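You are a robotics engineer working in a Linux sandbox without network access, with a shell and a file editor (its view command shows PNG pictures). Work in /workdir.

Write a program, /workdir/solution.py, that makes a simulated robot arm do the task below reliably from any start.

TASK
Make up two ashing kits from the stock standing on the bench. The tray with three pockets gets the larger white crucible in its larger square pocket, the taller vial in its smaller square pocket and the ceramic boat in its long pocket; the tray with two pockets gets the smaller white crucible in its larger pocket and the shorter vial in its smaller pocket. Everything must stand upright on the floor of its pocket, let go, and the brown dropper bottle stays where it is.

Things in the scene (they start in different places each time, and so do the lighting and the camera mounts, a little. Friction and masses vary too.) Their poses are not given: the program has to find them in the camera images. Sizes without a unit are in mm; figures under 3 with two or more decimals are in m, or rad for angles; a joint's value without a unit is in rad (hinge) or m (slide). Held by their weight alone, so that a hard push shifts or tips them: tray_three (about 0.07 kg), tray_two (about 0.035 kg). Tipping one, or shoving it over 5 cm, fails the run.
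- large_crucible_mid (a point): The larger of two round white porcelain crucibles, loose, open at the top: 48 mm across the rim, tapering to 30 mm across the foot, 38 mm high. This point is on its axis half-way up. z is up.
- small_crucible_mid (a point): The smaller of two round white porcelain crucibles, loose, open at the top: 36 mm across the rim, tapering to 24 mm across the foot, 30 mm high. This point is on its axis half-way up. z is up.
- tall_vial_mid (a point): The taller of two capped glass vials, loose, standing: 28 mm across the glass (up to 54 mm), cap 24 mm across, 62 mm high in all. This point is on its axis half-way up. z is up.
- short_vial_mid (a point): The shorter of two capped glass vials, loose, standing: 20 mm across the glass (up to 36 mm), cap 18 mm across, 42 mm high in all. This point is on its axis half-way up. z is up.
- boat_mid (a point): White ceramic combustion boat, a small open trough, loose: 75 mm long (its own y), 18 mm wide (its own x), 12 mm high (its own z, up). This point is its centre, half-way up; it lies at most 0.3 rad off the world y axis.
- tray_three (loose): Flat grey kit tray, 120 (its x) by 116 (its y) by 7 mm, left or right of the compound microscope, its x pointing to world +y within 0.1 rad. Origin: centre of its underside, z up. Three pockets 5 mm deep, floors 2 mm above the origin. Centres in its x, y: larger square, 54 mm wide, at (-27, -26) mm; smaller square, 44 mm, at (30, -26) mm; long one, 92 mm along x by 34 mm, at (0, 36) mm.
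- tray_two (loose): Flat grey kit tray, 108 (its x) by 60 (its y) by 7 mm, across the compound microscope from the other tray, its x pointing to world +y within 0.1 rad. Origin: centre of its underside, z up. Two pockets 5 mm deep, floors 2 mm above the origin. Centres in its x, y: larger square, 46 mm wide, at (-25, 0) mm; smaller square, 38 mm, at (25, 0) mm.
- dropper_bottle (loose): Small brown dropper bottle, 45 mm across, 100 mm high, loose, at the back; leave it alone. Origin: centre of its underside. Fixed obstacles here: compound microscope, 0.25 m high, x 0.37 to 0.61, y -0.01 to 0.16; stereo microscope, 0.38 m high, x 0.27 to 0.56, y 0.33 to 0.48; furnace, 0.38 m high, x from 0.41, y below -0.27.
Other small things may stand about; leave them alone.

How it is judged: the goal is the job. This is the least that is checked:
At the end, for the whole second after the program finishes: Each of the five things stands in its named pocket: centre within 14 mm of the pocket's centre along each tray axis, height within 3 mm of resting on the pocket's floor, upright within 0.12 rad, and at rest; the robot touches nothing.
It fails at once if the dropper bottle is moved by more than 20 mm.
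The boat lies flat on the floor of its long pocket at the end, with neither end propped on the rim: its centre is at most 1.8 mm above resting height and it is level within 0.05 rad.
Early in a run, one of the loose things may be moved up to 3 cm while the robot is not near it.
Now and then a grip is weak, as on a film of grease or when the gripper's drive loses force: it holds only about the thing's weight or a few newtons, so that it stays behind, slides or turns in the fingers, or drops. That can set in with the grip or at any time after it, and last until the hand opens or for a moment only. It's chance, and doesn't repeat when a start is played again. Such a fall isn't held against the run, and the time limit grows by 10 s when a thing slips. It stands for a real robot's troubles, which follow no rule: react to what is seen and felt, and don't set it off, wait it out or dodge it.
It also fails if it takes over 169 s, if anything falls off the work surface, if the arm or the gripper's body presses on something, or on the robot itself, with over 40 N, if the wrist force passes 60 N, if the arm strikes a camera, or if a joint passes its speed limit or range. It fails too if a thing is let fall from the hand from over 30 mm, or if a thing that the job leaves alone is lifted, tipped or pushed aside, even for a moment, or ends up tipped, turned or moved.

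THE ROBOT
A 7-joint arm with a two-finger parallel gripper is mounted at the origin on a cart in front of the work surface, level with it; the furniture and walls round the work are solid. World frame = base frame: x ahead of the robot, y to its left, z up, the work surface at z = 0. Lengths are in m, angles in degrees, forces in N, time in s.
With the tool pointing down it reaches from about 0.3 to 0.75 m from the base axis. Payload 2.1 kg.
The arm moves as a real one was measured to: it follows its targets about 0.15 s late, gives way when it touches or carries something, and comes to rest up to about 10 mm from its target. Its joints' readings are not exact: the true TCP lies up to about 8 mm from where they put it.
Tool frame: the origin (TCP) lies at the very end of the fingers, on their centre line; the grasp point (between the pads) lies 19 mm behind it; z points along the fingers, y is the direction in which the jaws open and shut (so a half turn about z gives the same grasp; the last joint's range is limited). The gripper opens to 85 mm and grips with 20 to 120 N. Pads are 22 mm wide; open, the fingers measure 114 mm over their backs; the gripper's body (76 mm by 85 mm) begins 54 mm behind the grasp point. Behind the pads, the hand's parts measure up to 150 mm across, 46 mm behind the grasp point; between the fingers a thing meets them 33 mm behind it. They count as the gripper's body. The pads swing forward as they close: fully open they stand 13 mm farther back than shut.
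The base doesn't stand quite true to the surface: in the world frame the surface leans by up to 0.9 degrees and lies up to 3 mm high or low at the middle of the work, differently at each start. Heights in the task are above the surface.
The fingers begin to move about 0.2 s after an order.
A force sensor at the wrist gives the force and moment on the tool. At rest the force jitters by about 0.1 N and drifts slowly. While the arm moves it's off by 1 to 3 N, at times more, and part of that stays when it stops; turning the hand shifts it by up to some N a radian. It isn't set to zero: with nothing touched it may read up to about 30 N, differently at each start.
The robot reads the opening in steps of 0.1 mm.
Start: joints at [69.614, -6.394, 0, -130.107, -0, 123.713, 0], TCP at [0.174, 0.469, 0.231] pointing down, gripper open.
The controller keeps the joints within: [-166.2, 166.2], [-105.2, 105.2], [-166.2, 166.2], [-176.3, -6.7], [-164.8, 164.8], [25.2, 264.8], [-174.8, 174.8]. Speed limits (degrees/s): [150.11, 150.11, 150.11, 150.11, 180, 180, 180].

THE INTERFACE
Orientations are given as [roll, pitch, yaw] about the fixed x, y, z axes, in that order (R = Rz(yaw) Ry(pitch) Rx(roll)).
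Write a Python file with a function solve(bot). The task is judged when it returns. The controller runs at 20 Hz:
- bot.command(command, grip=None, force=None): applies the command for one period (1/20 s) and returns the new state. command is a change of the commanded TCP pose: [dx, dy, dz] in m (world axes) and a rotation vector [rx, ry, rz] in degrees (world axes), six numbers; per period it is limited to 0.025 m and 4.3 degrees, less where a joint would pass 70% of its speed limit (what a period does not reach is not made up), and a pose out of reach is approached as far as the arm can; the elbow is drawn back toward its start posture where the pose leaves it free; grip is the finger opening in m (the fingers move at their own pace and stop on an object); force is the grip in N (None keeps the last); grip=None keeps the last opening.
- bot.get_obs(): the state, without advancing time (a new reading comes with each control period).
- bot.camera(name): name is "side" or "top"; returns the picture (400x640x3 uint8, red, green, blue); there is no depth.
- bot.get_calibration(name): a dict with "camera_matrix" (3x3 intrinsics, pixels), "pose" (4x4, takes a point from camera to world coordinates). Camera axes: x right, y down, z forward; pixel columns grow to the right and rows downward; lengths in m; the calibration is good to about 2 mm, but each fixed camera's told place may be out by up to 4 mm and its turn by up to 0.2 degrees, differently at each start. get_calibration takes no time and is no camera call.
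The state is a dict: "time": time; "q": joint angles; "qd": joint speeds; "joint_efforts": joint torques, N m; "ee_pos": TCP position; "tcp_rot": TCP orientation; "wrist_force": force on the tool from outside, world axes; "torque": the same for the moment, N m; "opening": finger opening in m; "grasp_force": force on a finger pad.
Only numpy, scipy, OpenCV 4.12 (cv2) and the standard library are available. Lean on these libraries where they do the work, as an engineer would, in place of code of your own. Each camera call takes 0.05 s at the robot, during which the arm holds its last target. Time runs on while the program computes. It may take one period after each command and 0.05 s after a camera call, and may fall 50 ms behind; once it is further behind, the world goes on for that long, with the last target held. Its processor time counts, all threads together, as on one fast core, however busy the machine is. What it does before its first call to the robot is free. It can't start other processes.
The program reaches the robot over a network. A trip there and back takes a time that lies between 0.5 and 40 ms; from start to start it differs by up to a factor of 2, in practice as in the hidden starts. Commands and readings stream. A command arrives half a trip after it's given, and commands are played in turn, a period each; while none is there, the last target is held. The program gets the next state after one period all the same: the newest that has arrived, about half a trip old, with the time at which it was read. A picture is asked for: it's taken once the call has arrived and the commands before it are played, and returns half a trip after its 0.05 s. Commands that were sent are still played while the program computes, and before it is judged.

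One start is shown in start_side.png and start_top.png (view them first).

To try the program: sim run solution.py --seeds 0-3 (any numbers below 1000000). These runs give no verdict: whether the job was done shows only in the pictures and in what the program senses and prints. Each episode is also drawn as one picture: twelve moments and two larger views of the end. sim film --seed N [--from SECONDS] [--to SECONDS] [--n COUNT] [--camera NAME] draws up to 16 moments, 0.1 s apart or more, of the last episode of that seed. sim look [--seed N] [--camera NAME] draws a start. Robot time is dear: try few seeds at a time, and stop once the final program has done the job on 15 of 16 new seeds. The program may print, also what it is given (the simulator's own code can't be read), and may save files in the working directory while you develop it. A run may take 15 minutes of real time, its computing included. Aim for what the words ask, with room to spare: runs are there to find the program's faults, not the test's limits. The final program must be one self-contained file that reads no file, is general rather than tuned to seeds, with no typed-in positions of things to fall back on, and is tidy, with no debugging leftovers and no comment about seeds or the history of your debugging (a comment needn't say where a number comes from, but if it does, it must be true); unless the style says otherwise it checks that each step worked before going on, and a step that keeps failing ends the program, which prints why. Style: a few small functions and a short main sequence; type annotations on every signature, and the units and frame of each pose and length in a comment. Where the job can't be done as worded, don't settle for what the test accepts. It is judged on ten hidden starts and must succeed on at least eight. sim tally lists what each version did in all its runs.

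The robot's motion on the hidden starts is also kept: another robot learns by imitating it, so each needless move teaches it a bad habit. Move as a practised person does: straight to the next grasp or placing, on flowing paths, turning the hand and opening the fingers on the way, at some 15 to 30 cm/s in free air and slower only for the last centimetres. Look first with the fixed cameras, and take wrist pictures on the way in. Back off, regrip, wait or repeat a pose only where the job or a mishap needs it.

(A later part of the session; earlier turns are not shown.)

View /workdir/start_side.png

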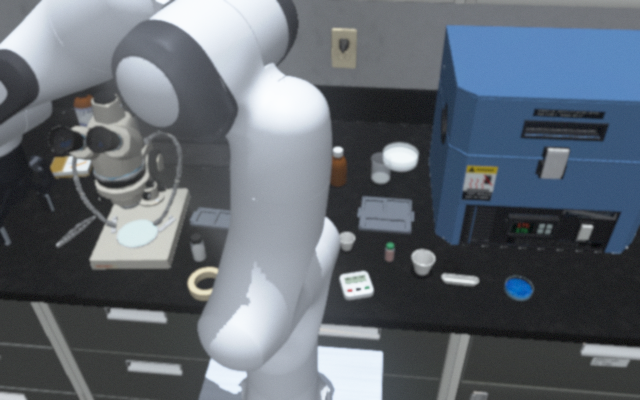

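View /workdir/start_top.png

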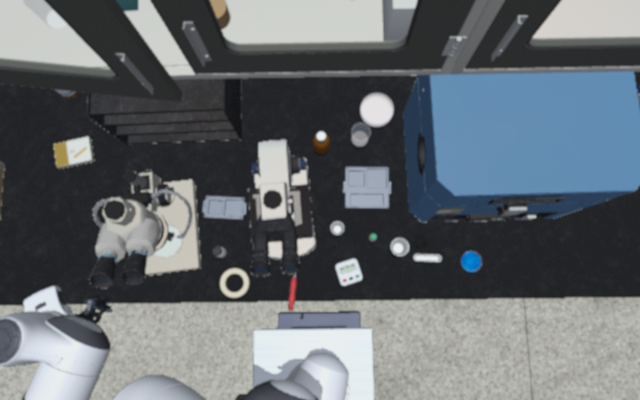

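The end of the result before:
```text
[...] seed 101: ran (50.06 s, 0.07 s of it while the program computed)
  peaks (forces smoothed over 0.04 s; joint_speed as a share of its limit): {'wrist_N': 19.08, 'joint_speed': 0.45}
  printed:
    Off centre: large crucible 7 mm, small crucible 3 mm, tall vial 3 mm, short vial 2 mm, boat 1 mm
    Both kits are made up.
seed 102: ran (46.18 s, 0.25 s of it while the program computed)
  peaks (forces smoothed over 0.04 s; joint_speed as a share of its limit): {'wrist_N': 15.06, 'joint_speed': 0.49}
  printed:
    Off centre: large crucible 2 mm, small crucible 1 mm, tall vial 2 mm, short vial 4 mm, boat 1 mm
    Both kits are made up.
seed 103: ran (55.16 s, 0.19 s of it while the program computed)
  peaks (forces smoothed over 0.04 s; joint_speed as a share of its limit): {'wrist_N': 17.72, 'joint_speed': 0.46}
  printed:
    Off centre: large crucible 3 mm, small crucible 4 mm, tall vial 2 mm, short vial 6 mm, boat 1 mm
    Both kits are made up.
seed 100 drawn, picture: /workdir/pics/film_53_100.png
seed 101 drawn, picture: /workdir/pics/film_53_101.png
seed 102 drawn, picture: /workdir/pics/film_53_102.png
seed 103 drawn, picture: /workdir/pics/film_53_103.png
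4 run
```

```bash
cd /workdir && cat > ends.py <<'E'
import sys,glob,cv2,numpy as np,os
rows=[]
for s in sys.argv[1:]:
    f=max(glob.glob(f'pics/film_*_{s}.png'),key=os.path.getmtime);m=cv2.imread(f)
    a=cv2.resize(m[825:965,135:405],None,fx=3.2,fy=3.2,interpolation=cv2.INTER_CUBIC);b=cv2.resize(m[835:975,720:1020],None,fx=3.2,fy=3.2,interpolation=cv2.INTER_CUBIC)
    r=np.hstack([a,b]);cv2.putText(r,s,(5,25),0,.9,(0,255,255),2);rows.append(r)
cv2.imwrite('m.png',np.vstack(rows))
E
python ends.py 100 101 102 103
```

View /workdir/m.png

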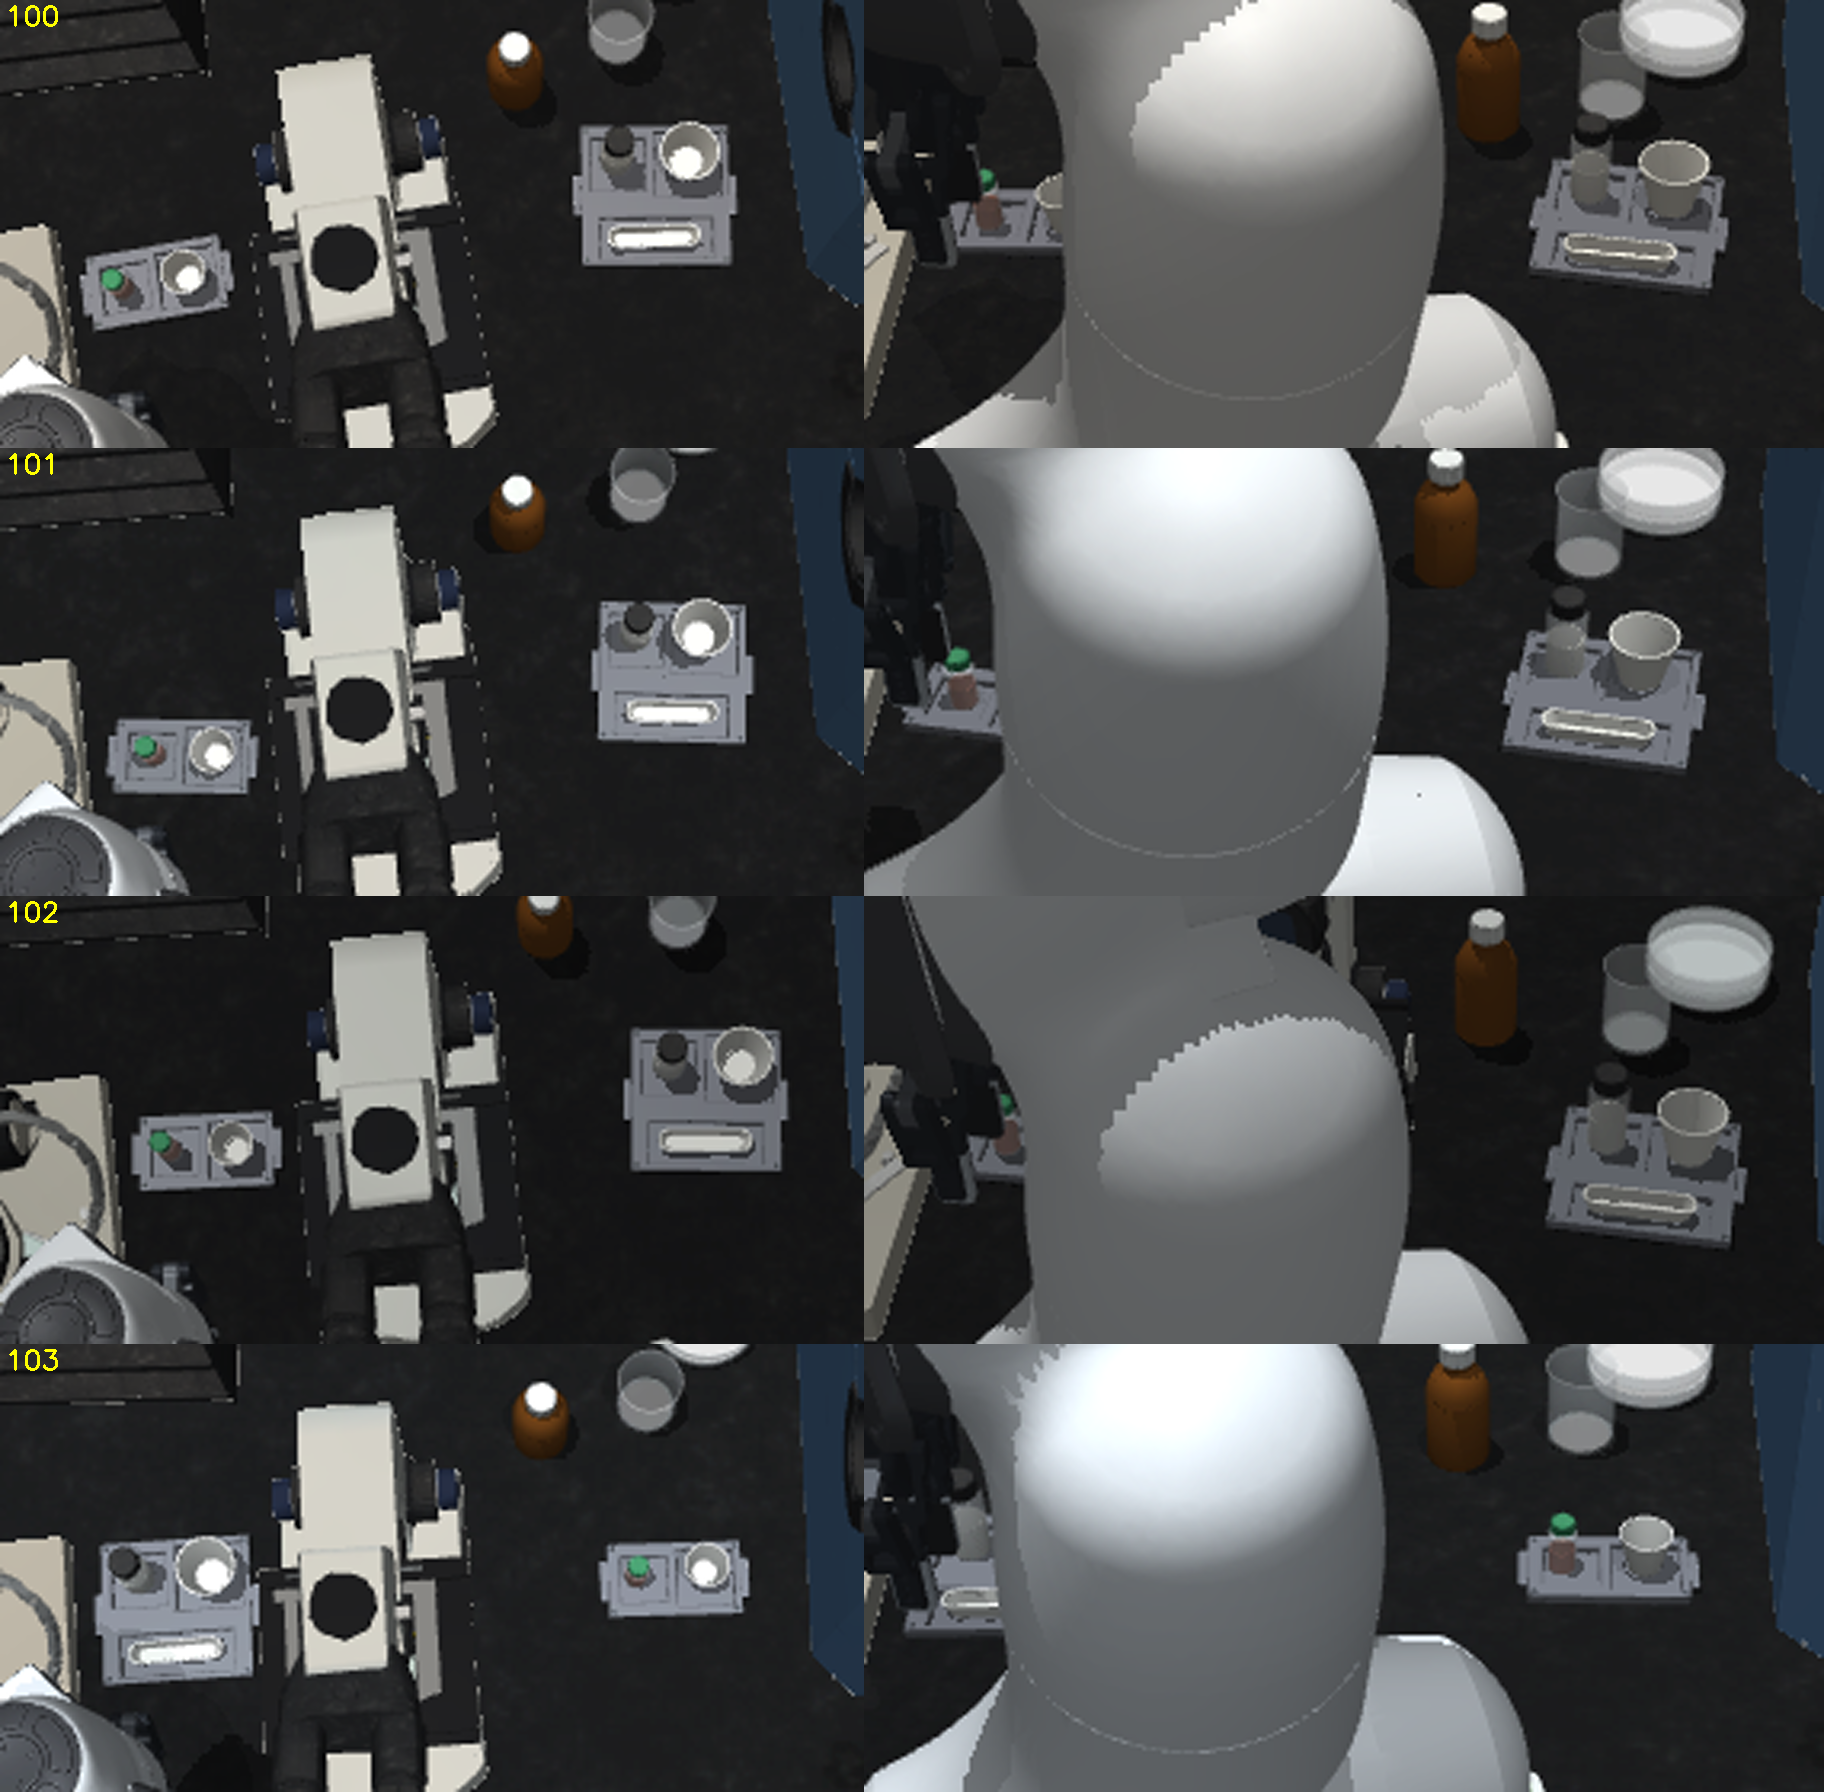

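```bash
cd /workdir && sim run solution.py --seeds 104-107 | grep -v -e drawn -e printed: ; python ends.py 104 105 106 107
```

View /workdir/m.png

```text
seed 104: ran (50.56 s, 0.17 s of it while the program computed)
  peaks (forces smoothed over 0.04 s; joint_speed as a share of its limit): {'wrist_N': 21.88, 'joint_speed': 0.41}
    Off centre: large crucible 1 mm, small crucible 1 mm, tall vial 4 mm, short vial 1 mm, boat 2 mm
    Both kits are made up.
seed 105: ran (55.99 s, 0.2 s of it while the program computed)
  peaks (forces smoothed over 0.04 s; joint_speed as a share of its limit): {'wrist_N': 17.29, 'joint_speed': 0.45}
    boat: the grip went weak
    Off centre: large crucible 3 mm, small crucible 2 mm, tall vial 5 mm, short vial 3 mm, boat 3 mm
    Both kits are made up.
seed 106: ran (51.83 s, 0.13 s of it while the program computed)
  peaks (forces smoothed over 0.04 s; joint_speed as a share of its limit): {'wrist_N': 14.32, 'joint_speed': 0.47}
    small crucible: the grip went weak
    Off centre: large crucible 5 mm, small crucible 2 mm, tall vial 3 mm, short vial 3 mm, boat 3 mm
    Both kits are made up.
seed 107: ran (51.34 s, 0.1 s of it while the program computed)
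  peaks (forces smoothed over 0.04 s; joint_speed as a share of its limit): {'wrist_N': 20.03, 'joint_speed': 0.46}
    Off centre: large crucible 3 mm, small crucible 1 mm, tall vial 4 mm, short vial 1 mm, boat 3 mm
    Both kits are made up.
4 run
```

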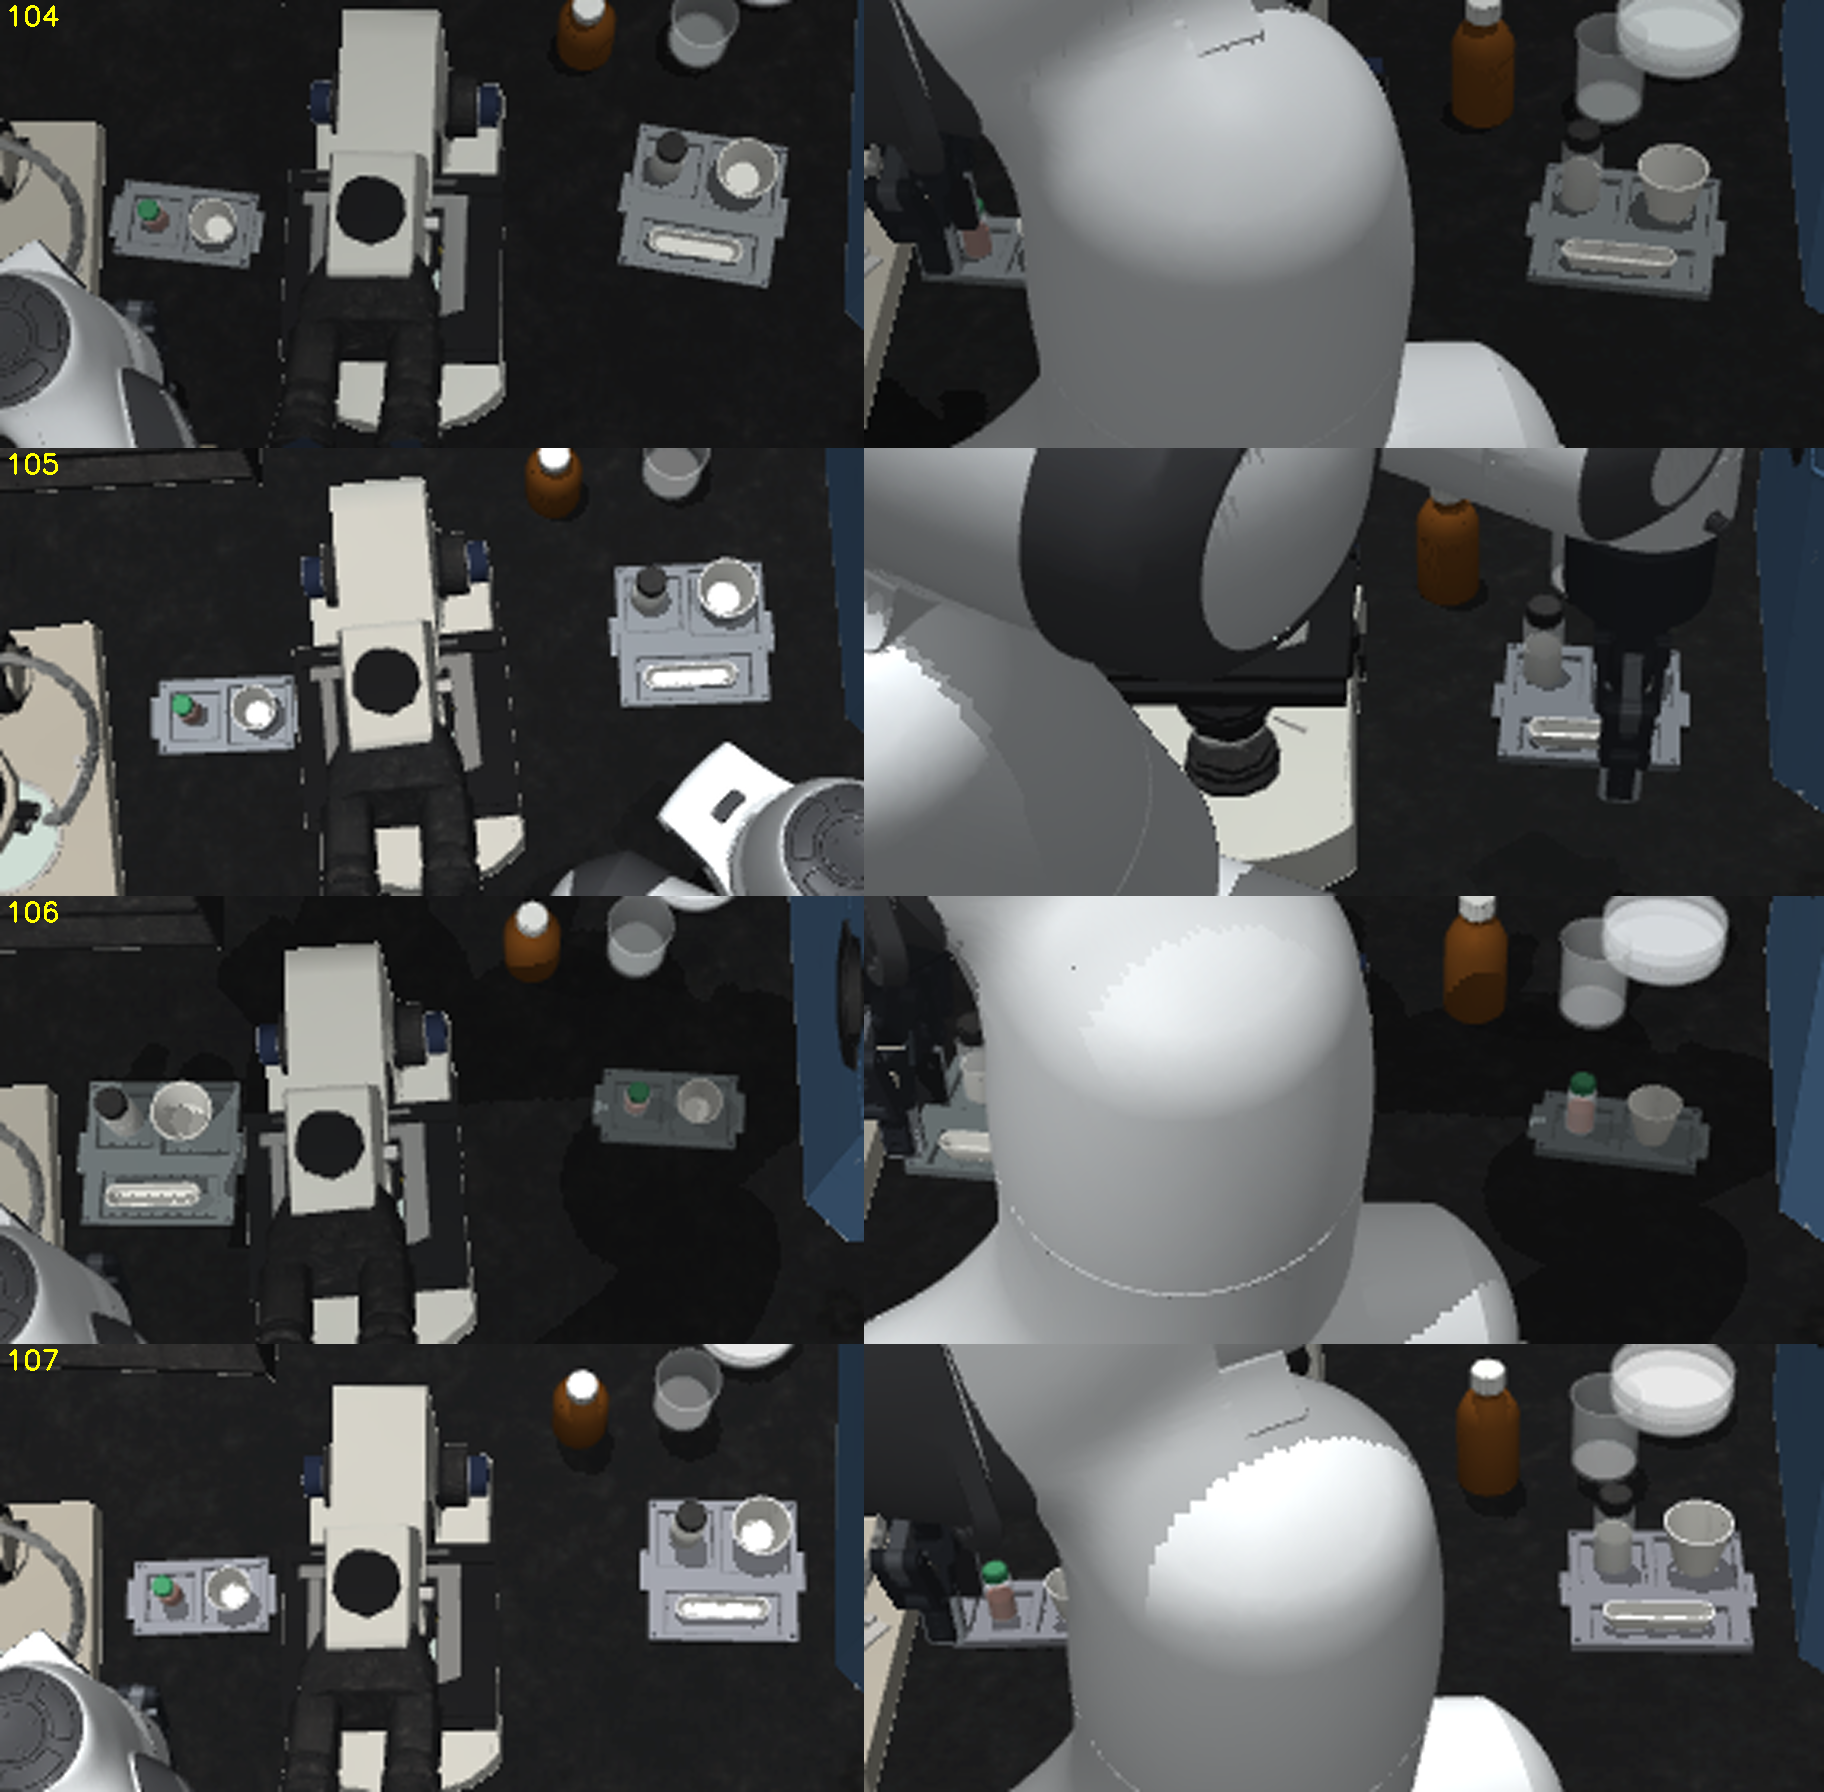

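```bash
cd /workdir && sim run solution.py --seeds 108-111 | grep -v -e drawn -e printed: ; python ends.py 108 109 110 111
```

View /workdir/m.png

```text
seed 108: ran (55.62 s, 0.17 s of it while the program computed)
  peaks (forces smoothed over 0.04 s; joint_speed as a share of its limit): {'wrist_N': 21.46, 'joint_speed': 0.45}
    boat: the grip went weak
    tall vial: the grip went weak
    Off centre: large crucible 3 mm, small crucible 1 mm, tall vial 4 mm, short vial 1 mm, boat 2 mm
    Both kits are made up.
seed 109: ran (52.62 s, 0.2 s of it while the program computed)
  peaks (forces smoothed over 0.04 s; joint_speed as a share of its limit): {'wrist_N': 10.04, 'joint_speed': 0.46}
    tall vial: the grip went weak
    Off centre: large crucible 3 mm, small crucible 2 mm, tall vial 1 mm, short vial 2 mm, boat 0 mm
    Both kits are made up.
seed 110: ran (54.98 s, 0.11 s of it while the program computed)
  peaks (forces smoothed over 0.04 s; joint_speed as a share of its limit): {'wrist_N': 18.07, 'joint_speed': 0.46}
    Off centre: large crucible 3 mm, small crucible 4 mm, tall vial 1 mm, short vial 1 mm, boat 2 mm
    Both kits are made up.
seed 111: ran (50.46 s, 0.08 s of it while the program computed)
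  peaks (forces smoothed over 0.04 s; joint_speed as a share of its limit): {'wrist_N': 17.66, 'joint_speed': 0.43}
    boat: the grip went weak
    Off centre: large crucible 3 mm, small crucible 1 mm, tall vial 3 mm, short vial 2 mm, boat 2 mm
    Both kits are made up.
4 run
```

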